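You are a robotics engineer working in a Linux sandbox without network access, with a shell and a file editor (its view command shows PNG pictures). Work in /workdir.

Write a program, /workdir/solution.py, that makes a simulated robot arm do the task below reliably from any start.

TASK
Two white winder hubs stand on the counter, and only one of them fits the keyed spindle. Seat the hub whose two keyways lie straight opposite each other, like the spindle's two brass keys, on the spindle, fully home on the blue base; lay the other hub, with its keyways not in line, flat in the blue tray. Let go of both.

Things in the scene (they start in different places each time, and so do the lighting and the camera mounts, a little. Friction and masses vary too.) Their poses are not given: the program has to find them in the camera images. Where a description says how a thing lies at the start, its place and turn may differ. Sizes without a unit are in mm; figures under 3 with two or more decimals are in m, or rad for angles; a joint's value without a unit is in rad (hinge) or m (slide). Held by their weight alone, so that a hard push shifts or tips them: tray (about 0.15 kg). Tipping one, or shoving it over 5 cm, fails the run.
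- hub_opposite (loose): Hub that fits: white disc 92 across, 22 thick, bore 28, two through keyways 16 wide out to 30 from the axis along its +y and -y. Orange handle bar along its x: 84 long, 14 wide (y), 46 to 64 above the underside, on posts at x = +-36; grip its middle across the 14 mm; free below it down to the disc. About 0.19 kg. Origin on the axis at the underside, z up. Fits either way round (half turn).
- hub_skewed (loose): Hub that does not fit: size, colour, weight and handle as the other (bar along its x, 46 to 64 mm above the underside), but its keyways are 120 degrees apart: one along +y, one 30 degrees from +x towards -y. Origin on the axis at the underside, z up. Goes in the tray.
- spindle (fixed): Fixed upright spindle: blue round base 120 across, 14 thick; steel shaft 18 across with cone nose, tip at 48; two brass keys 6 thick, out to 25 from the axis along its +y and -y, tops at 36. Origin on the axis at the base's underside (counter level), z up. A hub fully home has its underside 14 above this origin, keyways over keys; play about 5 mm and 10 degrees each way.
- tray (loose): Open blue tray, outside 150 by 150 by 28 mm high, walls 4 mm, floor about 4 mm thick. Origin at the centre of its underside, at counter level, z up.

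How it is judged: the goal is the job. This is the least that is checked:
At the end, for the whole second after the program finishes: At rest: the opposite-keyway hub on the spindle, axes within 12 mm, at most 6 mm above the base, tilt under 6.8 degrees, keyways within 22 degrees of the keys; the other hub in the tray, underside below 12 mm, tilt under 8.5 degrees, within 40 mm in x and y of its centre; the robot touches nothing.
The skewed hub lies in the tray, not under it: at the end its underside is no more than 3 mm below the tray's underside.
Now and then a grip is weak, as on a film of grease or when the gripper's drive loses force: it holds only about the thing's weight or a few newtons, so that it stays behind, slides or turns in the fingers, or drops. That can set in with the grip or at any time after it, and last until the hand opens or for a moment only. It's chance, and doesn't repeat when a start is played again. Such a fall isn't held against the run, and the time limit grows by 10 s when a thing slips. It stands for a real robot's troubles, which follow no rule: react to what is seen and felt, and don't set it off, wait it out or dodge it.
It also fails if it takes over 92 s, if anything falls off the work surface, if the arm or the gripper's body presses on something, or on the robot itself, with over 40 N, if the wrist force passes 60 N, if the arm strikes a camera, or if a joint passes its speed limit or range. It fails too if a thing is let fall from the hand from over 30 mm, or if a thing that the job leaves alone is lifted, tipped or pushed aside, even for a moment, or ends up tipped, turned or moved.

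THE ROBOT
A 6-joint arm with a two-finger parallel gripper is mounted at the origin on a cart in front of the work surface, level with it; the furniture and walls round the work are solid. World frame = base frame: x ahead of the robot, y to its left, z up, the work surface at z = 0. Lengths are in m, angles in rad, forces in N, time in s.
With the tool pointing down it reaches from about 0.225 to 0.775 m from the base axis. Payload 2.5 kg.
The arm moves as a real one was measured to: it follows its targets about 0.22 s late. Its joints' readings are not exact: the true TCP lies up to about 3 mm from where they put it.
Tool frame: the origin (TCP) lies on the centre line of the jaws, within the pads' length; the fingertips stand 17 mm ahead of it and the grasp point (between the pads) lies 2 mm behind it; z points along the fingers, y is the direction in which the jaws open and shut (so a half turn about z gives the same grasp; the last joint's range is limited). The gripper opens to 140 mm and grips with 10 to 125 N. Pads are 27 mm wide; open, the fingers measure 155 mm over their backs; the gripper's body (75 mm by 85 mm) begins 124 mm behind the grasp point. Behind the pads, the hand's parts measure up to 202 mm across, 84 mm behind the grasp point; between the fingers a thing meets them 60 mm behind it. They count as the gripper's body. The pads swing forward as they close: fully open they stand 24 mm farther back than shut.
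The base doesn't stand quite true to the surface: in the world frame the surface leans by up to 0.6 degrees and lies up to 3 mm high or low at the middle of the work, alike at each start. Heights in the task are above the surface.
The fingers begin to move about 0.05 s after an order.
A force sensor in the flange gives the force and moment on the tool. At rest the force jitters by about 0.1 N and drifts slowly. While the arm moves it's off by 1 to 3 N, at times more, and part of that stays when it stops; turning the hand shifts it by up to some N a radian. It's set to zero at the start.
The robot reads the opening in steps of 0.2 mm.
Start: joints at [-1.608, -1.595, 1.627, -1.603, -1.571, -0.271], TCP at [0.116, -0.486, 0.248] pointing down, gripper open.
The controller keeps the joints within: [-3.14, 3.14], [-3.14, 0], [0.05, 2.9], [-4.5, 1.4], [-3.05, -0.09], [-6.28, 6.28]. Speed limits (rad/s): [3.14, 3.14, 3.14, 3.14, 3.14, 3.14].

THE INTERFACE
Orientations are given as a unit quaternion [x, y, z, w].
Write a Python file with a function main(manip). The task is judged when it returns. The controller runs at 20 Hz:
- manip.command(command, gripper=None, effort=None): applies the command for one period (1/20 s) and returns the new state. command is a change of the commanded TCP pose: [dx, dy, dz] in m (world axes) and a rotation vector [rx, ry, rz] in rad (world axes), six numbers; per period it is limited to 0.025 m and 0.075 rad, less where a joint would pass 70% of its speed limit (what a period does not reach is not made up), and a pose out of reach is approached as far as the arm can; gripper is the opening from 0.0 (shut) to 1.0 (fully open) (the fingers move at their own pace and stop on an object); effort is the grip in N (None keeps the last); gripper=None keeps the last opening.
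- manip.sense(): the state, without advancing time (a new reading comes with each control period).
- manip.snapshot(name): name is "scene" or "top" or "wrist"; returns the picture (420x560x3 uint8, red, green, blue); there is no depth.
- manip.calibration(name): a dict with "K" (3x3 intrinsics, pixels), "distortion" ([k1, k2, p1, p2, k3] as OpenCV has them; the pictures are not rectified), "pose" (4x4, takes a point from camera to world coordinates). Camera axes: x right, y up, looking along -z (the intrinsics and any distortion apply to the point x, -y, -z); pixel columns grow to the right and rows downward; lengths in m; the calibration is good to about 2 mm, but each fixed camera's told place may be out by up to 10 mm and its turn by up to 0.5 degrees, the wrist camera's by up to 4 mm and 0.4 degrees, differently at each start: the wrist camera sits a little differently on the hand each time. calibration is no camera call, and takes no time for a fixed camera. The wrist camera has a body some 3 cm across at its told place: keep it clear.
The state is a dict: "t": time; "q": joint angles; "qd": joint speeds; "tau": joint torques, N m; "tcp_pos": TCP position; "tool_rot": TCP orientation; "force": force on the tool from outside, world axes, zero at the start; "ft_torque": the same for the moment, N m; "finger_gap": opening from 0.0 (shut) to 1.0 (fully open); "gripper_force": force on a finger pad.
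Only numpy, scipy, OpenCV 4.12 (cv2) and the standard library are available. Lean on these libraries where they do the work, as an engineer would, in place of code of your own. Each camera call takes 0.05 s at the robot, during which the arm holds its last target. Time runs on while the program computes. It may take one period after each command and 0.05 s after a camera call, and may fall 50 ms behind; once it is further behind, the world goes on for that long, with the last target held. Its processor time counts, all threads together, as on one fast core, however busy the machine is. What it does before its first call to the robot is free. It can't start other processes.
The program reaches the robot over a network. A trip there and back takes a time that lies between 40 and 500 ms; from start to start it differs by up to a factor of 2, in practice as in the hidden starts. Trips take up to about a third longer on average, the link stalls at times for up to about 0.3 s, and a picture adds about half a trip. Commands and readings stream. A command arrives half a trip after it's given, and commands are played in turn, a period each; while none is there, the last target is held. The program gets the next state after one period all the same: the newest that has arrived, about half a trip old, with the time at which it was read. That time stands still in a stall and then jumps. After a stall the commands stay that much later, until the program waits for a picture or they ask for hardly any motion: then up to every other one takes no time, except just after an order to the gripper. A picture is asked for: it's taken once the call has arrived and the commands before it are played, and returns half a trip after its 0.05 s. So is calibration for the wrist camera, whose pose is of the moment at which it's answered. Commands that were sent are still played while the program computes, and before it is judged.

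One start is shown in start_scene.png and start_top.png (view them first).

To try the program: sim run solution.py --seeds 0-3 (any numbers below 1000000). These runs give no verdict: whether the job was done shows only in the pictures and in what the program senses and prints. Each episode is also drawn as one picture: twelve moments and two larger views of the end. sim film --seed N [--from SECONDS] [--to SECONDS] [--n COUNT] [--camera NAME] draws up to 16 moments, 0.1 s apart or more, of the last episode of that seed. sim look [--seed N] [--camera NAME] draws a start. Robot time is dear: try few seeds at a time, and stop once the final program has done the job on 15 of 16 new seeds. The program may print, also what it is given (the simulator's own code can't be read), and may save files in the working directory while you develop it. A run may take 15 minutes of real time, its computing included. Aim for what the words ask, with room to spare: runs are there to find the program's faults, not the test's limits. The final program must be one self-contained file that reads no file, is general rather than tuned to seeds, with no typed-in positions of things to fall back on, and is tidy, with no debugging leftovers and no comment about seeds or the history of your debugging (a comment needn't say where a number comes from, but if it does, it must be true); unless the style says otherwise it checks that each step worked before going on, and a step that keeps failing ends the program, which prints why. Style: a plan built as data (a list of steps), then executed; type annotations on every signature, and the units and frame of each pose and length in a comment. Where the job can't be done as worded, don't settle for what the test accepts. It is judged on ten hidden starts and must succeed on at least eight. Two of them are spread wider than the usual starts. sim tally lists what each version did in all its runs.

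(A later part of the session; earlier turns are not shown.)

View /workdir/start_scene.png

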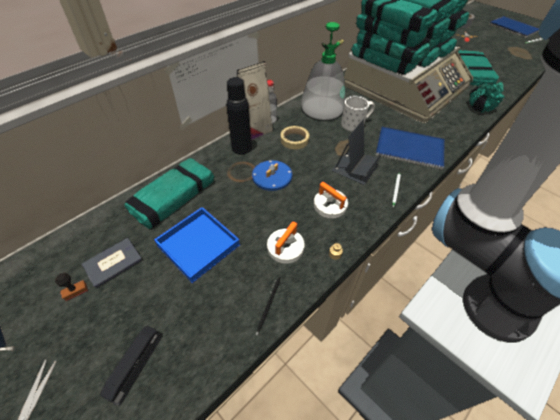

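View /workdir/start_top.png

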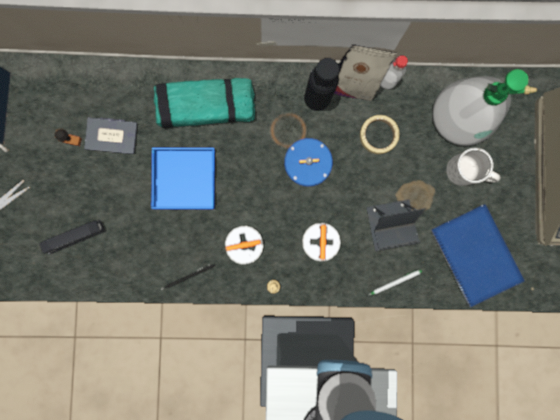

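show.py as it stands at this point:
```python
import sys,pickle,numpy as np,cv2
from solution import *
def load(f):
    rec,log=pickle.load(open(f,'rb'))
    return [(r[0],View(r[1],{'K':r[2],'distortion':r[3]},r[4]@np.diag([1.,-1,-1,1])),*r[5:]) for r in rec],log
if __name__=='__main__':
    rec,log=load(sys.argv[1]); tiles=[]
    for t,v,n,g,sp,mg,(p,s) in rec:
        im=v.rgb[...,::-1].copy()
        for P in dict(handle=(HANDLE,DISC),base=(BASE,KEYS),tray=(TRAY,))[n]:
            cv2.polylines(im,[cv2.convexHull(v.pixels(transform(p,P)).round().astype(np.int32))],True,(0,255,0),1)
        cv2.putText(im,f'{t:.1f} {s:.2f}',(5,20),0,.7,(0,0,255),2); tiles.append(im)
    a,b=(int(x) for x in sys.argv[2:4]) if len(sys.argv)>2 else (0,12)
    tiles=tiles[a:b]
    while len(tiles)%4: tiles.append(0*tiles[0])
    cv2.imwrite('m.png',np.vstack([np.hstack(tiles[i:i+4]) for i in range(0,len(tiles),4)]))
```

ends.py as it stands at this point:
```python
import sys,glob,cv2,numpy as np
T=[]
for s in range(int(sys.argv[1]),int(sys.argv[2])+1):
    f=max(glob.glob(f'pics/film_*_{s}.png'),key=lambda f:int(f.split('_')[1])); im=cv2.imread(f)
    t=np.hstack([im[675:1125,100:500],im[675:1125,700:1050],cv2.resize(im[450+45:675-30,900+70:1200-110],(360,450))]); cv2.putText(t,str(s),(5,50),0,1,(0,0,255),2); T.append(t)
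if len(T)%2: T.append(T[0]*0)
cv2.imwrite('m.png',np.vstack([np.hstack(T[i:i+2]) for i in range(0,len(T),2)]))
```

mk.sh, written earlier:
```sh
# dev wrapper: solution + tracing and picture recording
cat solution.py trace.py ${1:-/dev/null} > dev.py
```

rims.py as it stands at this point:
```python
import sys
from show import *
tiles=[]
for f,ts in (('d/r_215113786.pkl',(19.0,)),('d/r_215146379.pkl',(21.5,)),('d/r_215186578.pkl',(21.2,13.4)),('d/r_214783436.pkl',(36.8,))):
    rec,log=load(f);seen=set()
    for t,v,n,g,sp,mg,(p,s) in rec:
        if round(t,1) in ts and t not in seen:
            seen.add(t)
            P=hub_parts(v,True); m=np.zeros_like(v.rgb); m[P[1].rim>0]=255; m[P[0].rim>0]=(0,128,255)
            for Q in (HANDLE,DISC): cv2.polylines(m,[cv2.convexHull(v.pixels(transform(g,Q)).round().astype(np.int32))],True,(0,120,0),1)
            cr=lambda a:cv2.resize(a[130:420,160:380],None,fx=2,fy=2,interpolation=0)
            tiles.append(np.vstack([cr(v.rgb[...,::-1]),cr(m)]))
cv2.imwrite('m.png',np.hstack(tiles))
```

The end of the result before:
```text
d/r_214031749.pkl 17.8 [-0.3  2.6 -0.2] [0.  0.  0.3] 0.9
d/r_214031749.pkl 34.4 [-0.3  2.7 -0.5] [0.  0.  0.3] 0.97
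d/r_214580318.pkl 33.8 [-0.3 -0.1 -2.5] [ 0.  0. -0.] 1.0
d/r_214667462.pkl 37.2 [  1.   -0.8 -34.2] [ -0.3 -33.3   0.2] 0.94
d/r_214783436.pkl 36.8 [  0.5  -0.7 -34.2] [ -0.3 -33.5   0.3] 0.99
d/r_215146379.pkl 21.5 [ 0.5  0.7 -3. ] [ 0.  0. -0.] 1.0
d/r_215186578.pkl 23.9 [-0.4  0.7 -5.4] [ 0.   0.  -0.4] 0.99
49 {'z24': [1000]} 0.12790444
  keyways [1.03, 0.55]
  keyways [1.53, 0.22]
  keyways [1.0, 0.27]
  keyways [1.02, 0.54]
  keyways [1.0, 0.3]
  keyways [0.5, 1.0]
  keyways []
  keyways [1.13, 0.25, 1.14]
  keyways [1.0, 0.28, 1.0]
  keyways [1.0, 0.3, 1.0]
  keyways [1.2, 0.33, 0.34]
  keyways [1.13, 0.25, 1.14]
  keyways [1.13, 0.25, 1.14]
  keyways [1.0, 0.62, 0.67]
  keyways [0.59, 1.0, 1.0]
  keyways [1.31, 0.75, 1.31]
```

```bash
cd /workdir; cat > fh.py <<'E'
import glob
from show import *
n=0
for f in sorted(glob.glob('d/r_*.pkl')):
    rec,log=load(f)
    for t,v,nm,g,sp,mg,(p,s) in rec:
        if nm=='handle' and sp[1]!=.004:
            n+=1;H=sorted(find_handles(v),key=lambda h:level_distance(h,p))
            if not H or level_distance(H[0],p)>.03: print('miss',f,t);continue
            q,r=fit_pose(v,hub_parts(v),at_height(H[0],BASE_TOP),(0.04, 0.04, 0.02, 0.5, 0.5, 0.3), (36, 24, 12, 5))
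            if np.abs(q-p)[:3,3].max()>.004 or r<.8: print(f,t,(q-p)[:3,3].round(4),r)
print(n)
E
python3 fh.py; sh mk.sh; for s in 104 106 108; do sim run dev.py --seeds $s | grep -v 'fit handle.* 1.00'; done
```

```text
82
seed 104: ran (54.61 s)
  peaks (forces smoothed over 0.04 s; joint_speed as a share of its limit): {'wrist_N': 14.01, 'joint_speed': 0.41}
  printed:
      5.5 fit base [631.2 154.2   0.6] [  0.   -0.  -21.2] 0.83 tcp [620.3 154.  150. ]
      8.0 fit tray [456.9 403.5  -0.7] [-0. -0. -1.] 1.00 tcp [448.5 401.  150. ]
      11.0 fit handle [387.9 219.8   0.3] [-0.7 -0.2 80.9] 0.99 tcp [379.  223.9 150. ]
      keyways 1.31
      keyways 0.75
      15.9 fit handle [387.8 219.8   0.2] [-0.6 -0.4 80.6] 0.99 tcp [387.9 219.8 150. ]
      21.2 fit handle [387.  219.8  63.7] [-0.  -0.  80.7] 0.99 tcp [387.7 219.8 116.1]
      21.2 fit handle [387.  219.8  63.7] [-0.  -0.  80.7] 0.99 tcp [387.7 219.8 116.1]
      23.9 fit handle [456.7 403.4  62.9] [-0.  -0.  80.7] 0.99 tcp [457.4 403.5 115.5]
      23.9 fit handle [456.7 403.4  62.9] [-0.  -0.  80.7] 0.99 tcp [457.4 403.5 115.5]
      28.8 feel to 62.8 -> False at 65.3
      29.1 feel to 48.8 -> True at 63.5
      30.1 fit handle [456.6 403.3   5.9] [-0.   0.  80.7] 0.99 tcp [457.5 403.5  64.3]
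      30.1 fit handle [456.6 403.3   5.9] [-0.   0.  80.7] 0.99 tcp [457.5 403.5  64.3]
      30.1 fit handle [456.6 403.1   5.8] [-0.2  0.4 80.6] 0.99 tcp [457.5 403.5  64.3]
      32.1 fit handle [456.9 403.    3.8] [-0.6 -0.3 80.8] 0.99 tcp [456.9 403.5 150. ]
      43.4 fit handle [631.8 153.8  73.2] [ -0.2  -1.7 -21.2] 0.92 tcp [631.  153.4 125.7]
      49.3 feel to 74.0 -> False at 76.6
      51.0 feel to 60.0 -> True at 68.9
      53.1 fit handle [631.6 154.   16.1] [  0.   -0.5 -21.2] 0.86 tcp [631.2 154.2 150. ]
    Done: one hub is home on the spindle and the other lies in the tray.
    d/r_215393558.pkl
seed 104 drawn, picture: /workdir/pics/film_29_104.png
1 run
seed 106: ran (51.15 s)
  peaks (forces smoothed over 0.04 s; joint_speed as a share of its limit): {'wrist_N': 13.26, 'joint_speed': 0.4}
  printed:
      5.9 fit base [709.3  97.7   1.6] [ 0.   0.  -1.8] 0.83 tcp [704.4  88.7 150. ]
      8.2 fit tray [557.8 370.    0.3] [ 0.  -0.  -4.8] 1.00 tcp [556.8 359.8 150. ]
      10.7 fit handle [450.4 204.1   1.2] [ 0.1 -0.2 63.6] 0.99 tcp [447.7 197.1 150. ]
      keyways 1.00
      12.9 fit handle [544.6  98.9   1.6] [ 0.1 -0.5  9.5] 0.99 tcp [542.1  92.1 150. ]
      keyways 0.66
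      19.1 fit handle [544.3  99.1  74.9] [-0.  -0.   9.5] 0.99 tcp [544.6  99.1 127.5]
      19.1 fit handle [544.3  99.1  74.9] [-0.  -0.   9.5] 0.99 tcp [544.6  99.1 127.5]
      19.1 fit handle [545.3  99.2  74.6] [-0.  -2.1  9.6] 0.99 tcp [544.6  99.1 127.5]
      21.4 fit handle [709.4  97.7  74.7] [-0.  -0.  -1.9] 0.99 tcp [709.4  97.6 127. ]
      21.4 fit handle [709.4  97.7  74.7] [-0.  -0.  -1.9] 0.99 tcp [709.4  97.6 127. ]
      21.4 fit handle [710.2  97.6  74.4] [-0.1 -1.7 -1.8] 0.99 tcp [709.4  97.6 127. ]
      27.3 feel to 75.0 -> False at 77.3
      29.1 feel to 61.0 -> True at 70.0
      31.3 fit handle [709.9  98.   17.7] [ 0.3 -0.3 -2. ] 0.86 tcp [709.3  97.7 150. ]
      33.9 fit handle [450.4 204.3   1.2] [-0.2 -0.5 63.8] 0.99 tcp [450.4 204.1 150. ]
      38.9 fit handle [450.3 204.1  64.6] [-0.  -0.  63.7] 0.99 tcp [450.3 204.3 117. ]
      38.9 fit handle [450.3 204.1  64.6] [-0.  -0.  63.7] 0.99 tcp [450.3 204.3 117. ]
      38.9 fit handle [450.6 204.7  64.4] [-0.  -1.3 63.7] 0.97 tcp [450.3 204.3 117. ]
      41.3 fit handle [557.6 370.   63.9] [-0.  -0.  63.6] 0.97 tcp [557.6 370.  116.5]
      41.3 fit handle [557.6 370.   63.9] [-0.  -0.  63.6] 0.97 tcp [557.6 370.  116.5]
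      41.3 fit handle [558.  370.6  63.7] [-0.1 -1.4 63.7] 0.97 tcp [557.6 370.  116.5]
      46.1 feel to 63.9 -> False at 65.9
      47.8 feel to 49.9 -> True at 58.6
      49.7 fit handle [557.4 370.1   4.9] [ 0.1 -0.3 63.7] 0.99 tcp [557.8 370.  150. ]
    Done: one hub is home on the spindle and the other lies in the tray.
    d/r_215446994.pkl
seed 106 drawn, picture: /workdir/pics/film_30_106.png
1 run
seed 108: ran (55.25 s)
  peaks (forces smoothed over 0.04 s; joint_speed as a share of its limit): {'wrist_N': 9.65, 'joint_speed': 0.49}
  printed:
      5.7 fit base [562.7  14.7  -3. ] [-0.   0.  -7.8] 0.83 tcp [565.4   4.9 150. ]
      8.6 fit tray [538.6 473.3  -3.6] [ 0.  -0.   7.1] 0.86 tcp [543.  460.6 150. ]
      11.1 fit handle [410.7 289.7  -3.6] [-0.2 -0.4 60.5] 0.99 tcp [414.1 283.7 150. ]
      keyways 0.57
      13.3 fit handle [444.6  88.4  -3.5] [ -0.3   0.2 117.8] 0.99 tcp [443.5  82.3 150. ]
      keyways 1.00
      14.4 fit handle [444.6  88.8  -3.4] [ -0.1  -0.1 117.7] 0.99 tcp [444.6  88.4 150. ]
      29.3 feel to 59.4 -> False at 61.4
      31.2 feel to 45.4 -> True at 53.5
      33.3 fit handle [538.8 473.7  -0.1] [ -0.5  -1.  117.5] 0.99 tcp [538.6 473.3 150. ]
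      35.6 fit handle [410.6 289.6  -3.9] [-0.1 -0.4 60.5] 0.99 tcp [410.7 289.7 150. ]
      44.5 fit handle [562.7  14.7  69.7] [ 0.  -0.  -7.9] 0.99 tcp [562.1  14.3 121. ]
      44.5 fit handle [562.7  14.7  69.7] [ 0.  -0.  -7.9] 0.99 tcp [562.1  14.3 121. ]
      50.4 feel to 69.3 -> False at 71.7
      51.9 feel to 55.3 -> True at 64.7
      53.8 fit handle [563.2  14.5  13.2] [-0.2 -0.3 -8. ] 0.88 tcp [562.7  14.6 150. ]
    Done: one hub is home on the spindle and the other lies in the tray.
    d/r_215501445.pkl
seed 108 drawn, picture: /workdir/pics/film_31_108.png
1 run
```

```bash
cd /workdir; python3 -m pyflakes solution.py; awk 'length>102{print NR": "length}' solution.py; sim run solution.py --seeds 200-207 | grep -v drawn; python3 ends.py 200 207
```

View /workdir/m.png

```text
seed 200: ran (54.98 s)
  peaks (forces smoothed over 0.04 s; joint_speed as a share of its limit): {'wrist_N': 18.67, 'joint_speed': 0.42}
  printed:
    Done: one hub is home on the spindle and the other lies in the tray.
seed 201: ran (55.72 s)
  peaks (forces smoothed over 0.04 s; joint_speed as a share of its limit): {'wrist_N': 10.24, 'joint_speed': 0.41}
  printed:
    Done: one hub is home on the spindle and the other lies in the tray.
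seed 202: ran (61.57 s)
  peaks (forces smoothed over 0.04 s; joint_speed as a share of its limit): {'wrist_N': 13.93, 'joint_speed': 0.5}
  printed:
    39.0 s, spindle: lift: the hub slipped out of the fingers
    Done: one hub is home on the spindle and the other lies in the tray.
seed 203: ran (61.83 s)
  peaks (forces smoothed over 0.04 s; joint_speed as a share of its limit): {'wrist_N': 10.62, 'joint_speed': 0.35}
  printed:
    37.3 s, spindle: lift: the hub slipped out of the fingers
    Done: one hub is home on the spindle and the other lies in the tray.
seed 204: ran (53.1 s)
  peaks (forces smoothed over 0.04 s; joint_speed as a share of its limit): {'wrist_N': 12.74, 'joint_speed': 0.33}
  printed:
    Done: one hub is home on the spindle and the other lies in the tray.
seed 205: ran (55.44 s)
  peaks (forces smoothed over 0.04 s; joint_speed as a share of its limit): {'wrist_N': 10.18, 'joint_speed': 0.4}
  printed:
    Done: one hub is home on the spindle and the other lies in the tray.
seed 206: ran (59.45 s)
  peaks (forces smoothed over 0.04 s; joint_speed as a share of its limit): {'wrist_N': 10.43, 'joint_speed': 0.37}
  printed:
    Done: one hub is home on the spindle and the other lies in the tray.
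seed 207: ran (55.54 s)
  peaks (forces smoothed over 0.04 s; joint_speed as a share of its limit): {'wrist_N': 12.51, 'joint_speed': 0.45}
  printed:
    Done: one hub is home on the spindle and the other lies in the tray.
8 run
```

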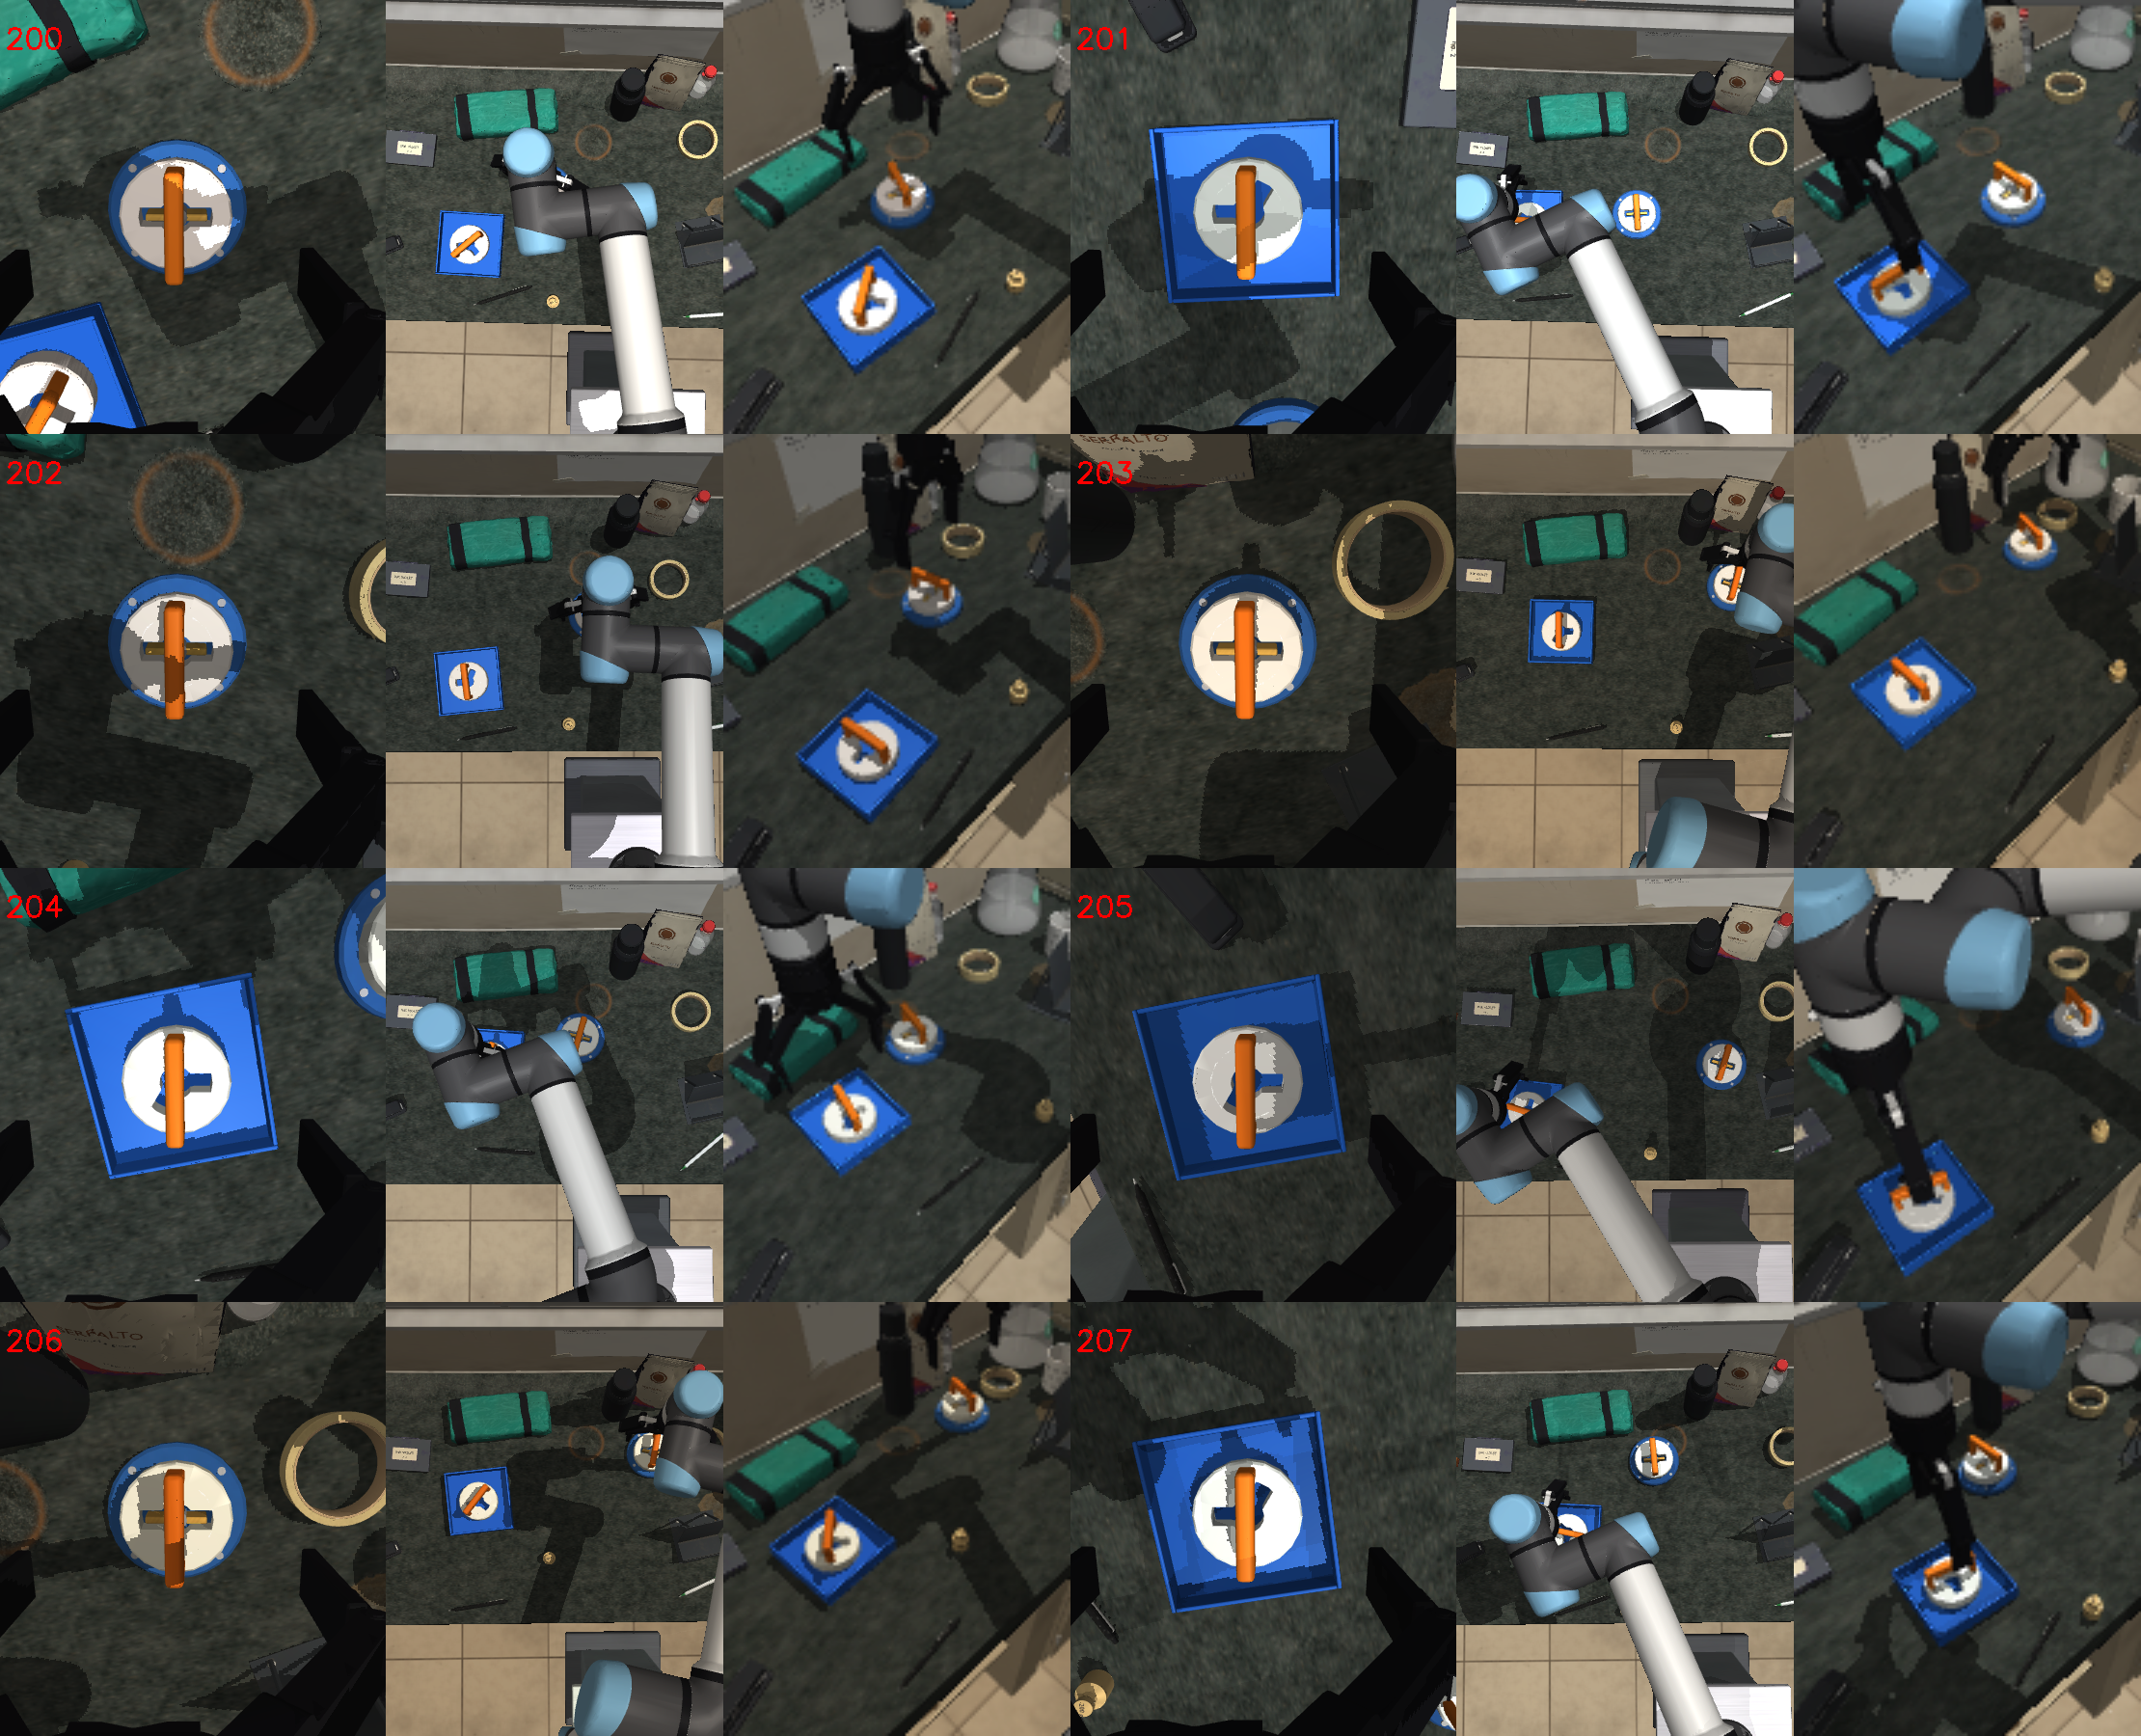

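```bash
cd /workdir; sim run solution.py --seeds 208-215 | grep -v drawn; python3 ends.py 208 215
```

View /workdir/m.png

```text
seed 208: ran (52.1 s)
  peaks (forces smoothed over 0.04 s; joint_speed as a share of its limit): {'wrist_N': 10.74, 'joint_speed': 0.34}
  printed:
    Done: one hub is home on the spindle and the other lies in the tray.
seed 209: ran (54.38 s)
  peaks (forces smoothed over 0.04 s; joint_speed as a share of its limit): {'wrist_N': 14.63, 'joint_speed': 0.43}
  printed:
    Done: one hub is home on the spindle and the other lies in the tray.
seed 210: ran (51.4 s)
  peaks (forces smoothed over 0.04 s; joint_speed as a share of its limit): {'wrist_N': 13.55, 'joint_speed': 0.47}
  printed:
    Done: one hub is home on the spindle and the other lies in the tray.
seed 211: ran (53.23 s)
  peaks (forces smoothed over 0.04 s; joint_speed as a share of its limit): {'wrist_N': 10.84, 'joint_speed': 0.43}
  printed:
    Done: one hub is home on the spindle and the other lies in the tray.
seed 212: ran (60.78 s)
  peaks (forces smoothed over 0.04 s; joint_speed as a share of its limit): {'wrist_N': 9.87, 'joint_speed': 0.42}
  printed:
    40.0 s, tray: lift: the hub slipped out of the fingers
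    Done: one hub is home on the spindle and the other lies in the tray.
seed 213: ran (54.83 s)
  peaks (forces smoothed over 0.04 s; joint_speed as a share of its limit): {'wrist_N': 9.79, 'joint_speed': 0.49}
  printed:
    Done: one hub is home on the spindle and the other lies in the tray.
seed 214: ran (55.01 s)
  peaks (forces smoothed over 0.04 s; joint_speed as a share of its limit): {'wrist_N': 13.58, 'joint_speed': 0.36}
  printed:
    Done: one hub is home on the spindle and the other lies in the tray.
seed 215: ran (54.53 s)
  peaks (forces smoothed over 0.04 s; joint_speed as a share of its limit): {'wrist_N': 13.27, 'joint_speed': 0.33}
  printed:
    Done: one hub is home on the spindle and the other lies in the tray.
8 run
```

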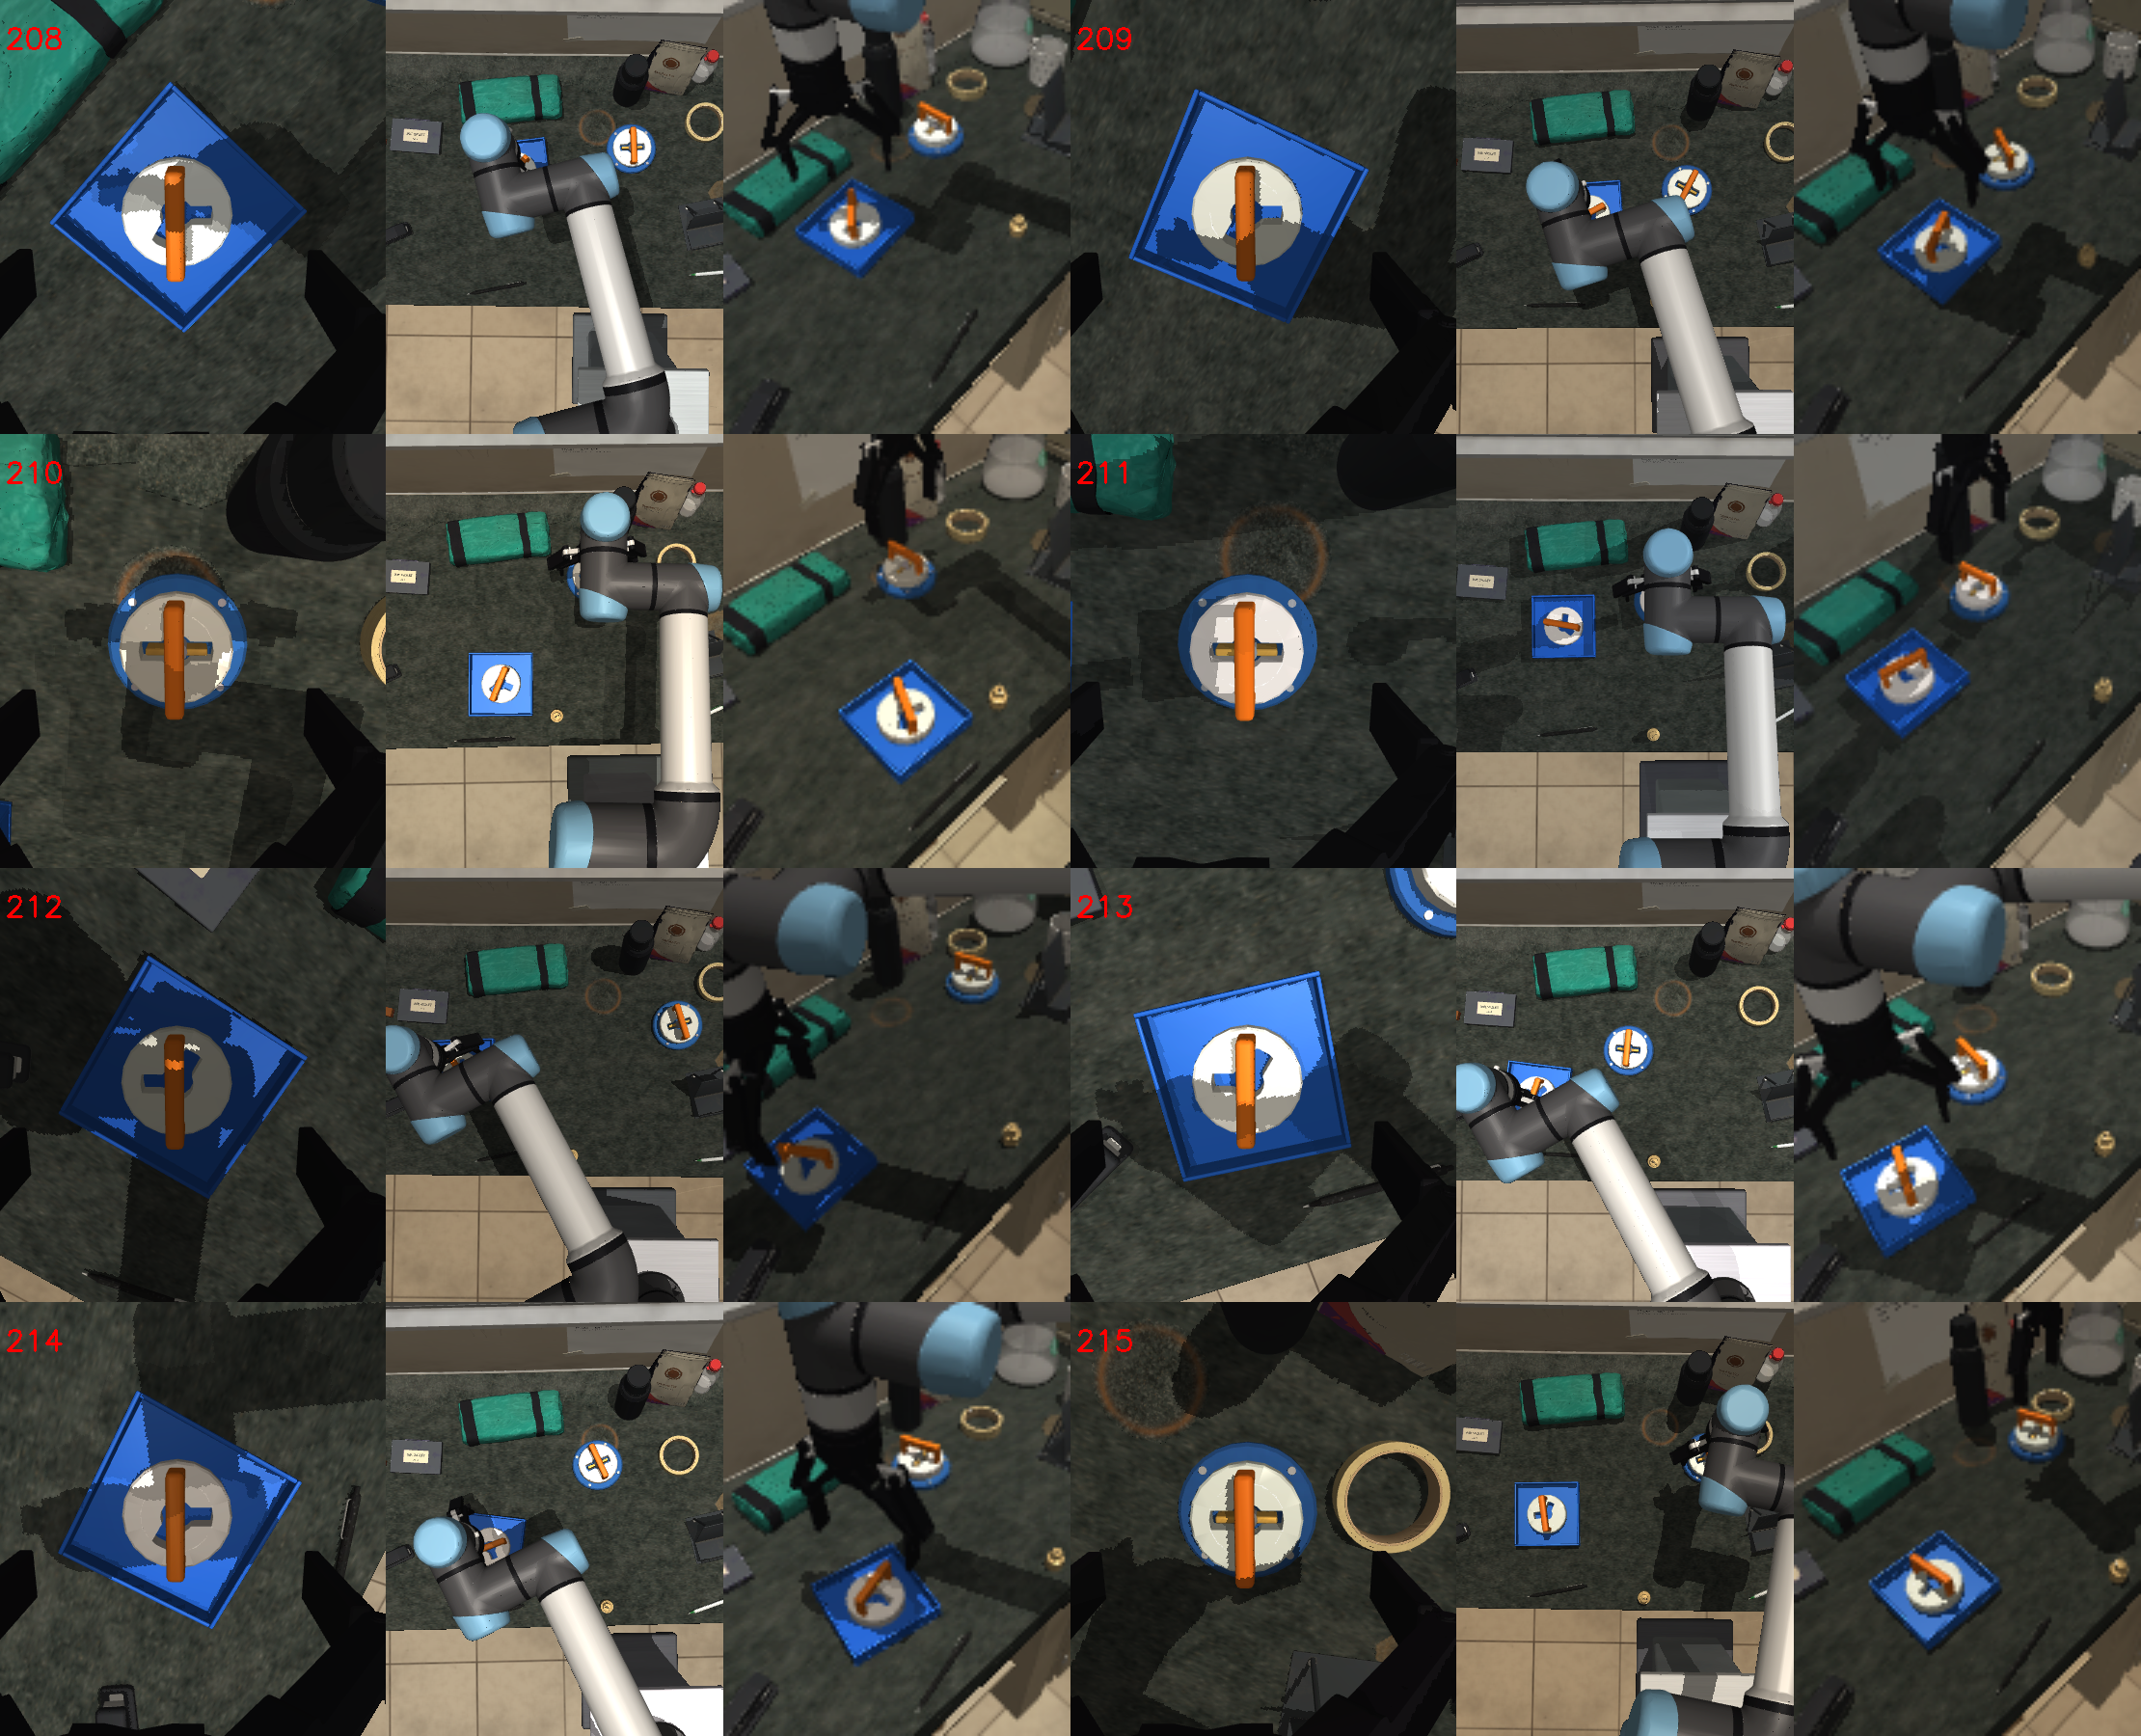

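```bash
cd /workdir; sim tally; python3 - <<'E'
import ast,numpy as np
t=ast.parse(open('solution.py').read())
print('unannotated',[f.name for f in ast.walk(t) if isinstance(f,ast.FunctionDef) and (f.returns is None or any(a.annotation is None and a.arg!='self' for a in f.args.args))])
from show import *
import pickle
rec,log=pickle.load(open('d/r_214783436.pkl','rb'))
r=[x for x in rec if abs(x[0]-36.8)<.1][0]; st=min((s for _,s in log),key=lambda s:abs(s['t']-r[0]))
class M:
    s=dict(st,tcp_pos=st['tcp_pos'].copy())
    def sense(m): return m.s
    def calibration(m,n): return dict(K=r[2],distortion=r[3],pose=r[4]@np.diag([1.,-1,-1,1]))
    def snapshot(m,n): return r[1]
    def command(m,c,gripper=None,effort=None):
        p=m.s['tcp_pos']+c[:3]; m.s=dict(m.s,t=m.s['t']+.05,tcp_pos=p,force=np.array([0,0,max(0,.1076-p[2])*15e3]),finger_gap=gripper or m.s['finger_gap']); return m.s
c=Cell(Robot(M())); c.robot.forces=[np.zeros(3)]; h=Hub(r[6],make_pose([.45,.11,-.002]),in_tool=np.linalg.inv(c.robot.tcp())@r[6]); c.hubs=[h,Hub(make_pose([.45,.4,0]),np.eye(4))]
c.spindle.hub=h;c.spindle.pose=make_pose([.651,.039,0]);c.robot.carrying=True
put_back(c,c.spindle);print(c.robot.state['t']-st['t'],c.robot.target[:3,3],c.robot.state['finger_gap'])
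E
mkdir -p dev && mv a.py col.py dev.py ends.py fh.py held.py i1.py inj.py masks.py mk.sh off.py probe.py refit.py rims.py show.py stop.py top.py trace.py m.png m6.png d dev/; rm -rf __pycache__; ls
```

```text
versions 1-1: 1 runs
version 2, probe.py: 1 runs, on seeds 2; peak wrist force 6 N, highest fall 0 mm, largest shift of a thing to be left alone 0 mm
version 3, dev.py: 2 runs, on seeds 0-1; peak wrist force 32 N, highest fall 0 mm, largest shift of a thing to be left alone 0 mm
version 4, dev.py: 4 runs, on seeds 1-4; peak wrist force 14 N, highest fall 0 mm, largest shift of a thing to be left alone 0 mm
version 5, dev.py: 2 runs, on seeds 5-6; peak wrist force 36 N, highest fall 22 mm, largest shift of a thing to be left alone 0 mm
version 6, dev.py: 2 runs, on seeds 21,30; peak wrist force 8 N, highest fall 15 mm, largest shift of a thing to be left alone 0 mm
version 7, dev.py: 1 runs, on seeds 6; peak wrist force 10 N, highest fall 46 mm, largest shift of a thing to be left alone 0 mm
version 8, dev.py: 1 runs, on seeds 5; peak wrist force 47 N, highest fall 15 mm, largest shift of a thing to be left alone 5 mm
version 9, dev.py: 1 runs, on seeds 5; peak wrist force 13 N, highest fall 9 mm, largest shift of a thing to be left alone 0 mm
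version 10, solution.py: 10 runs, on seeds 100-109; peak wrist force 60 N, highest fall 39 mm, largest shift of a thing to be left alone 0 mm
version 11, dev.py: 3 runs, on seeds 104,106,108; peak wrist force 59 N, highest fall 0 mm, largest shift of a thing to be left alone 0 mm
version 12, dev.py: 3 runs, on seeds 104,106,108; peak wrist force 14 N, highest fall 0 mm, largest shift of a thing to be left alone 0 mm
version 13, solution.py as it stands: 16 runs, on seeds 200-215; peak wrist force 19 N, highest fall 10 mm, largest shift of a thing to be left alone 0 mm
unannotated []
4.199999999999761 [0.45034393 0.11087225 0.10859   ] 0.28
dev
pics
solution.py
start_scene.png
start_top.png
```

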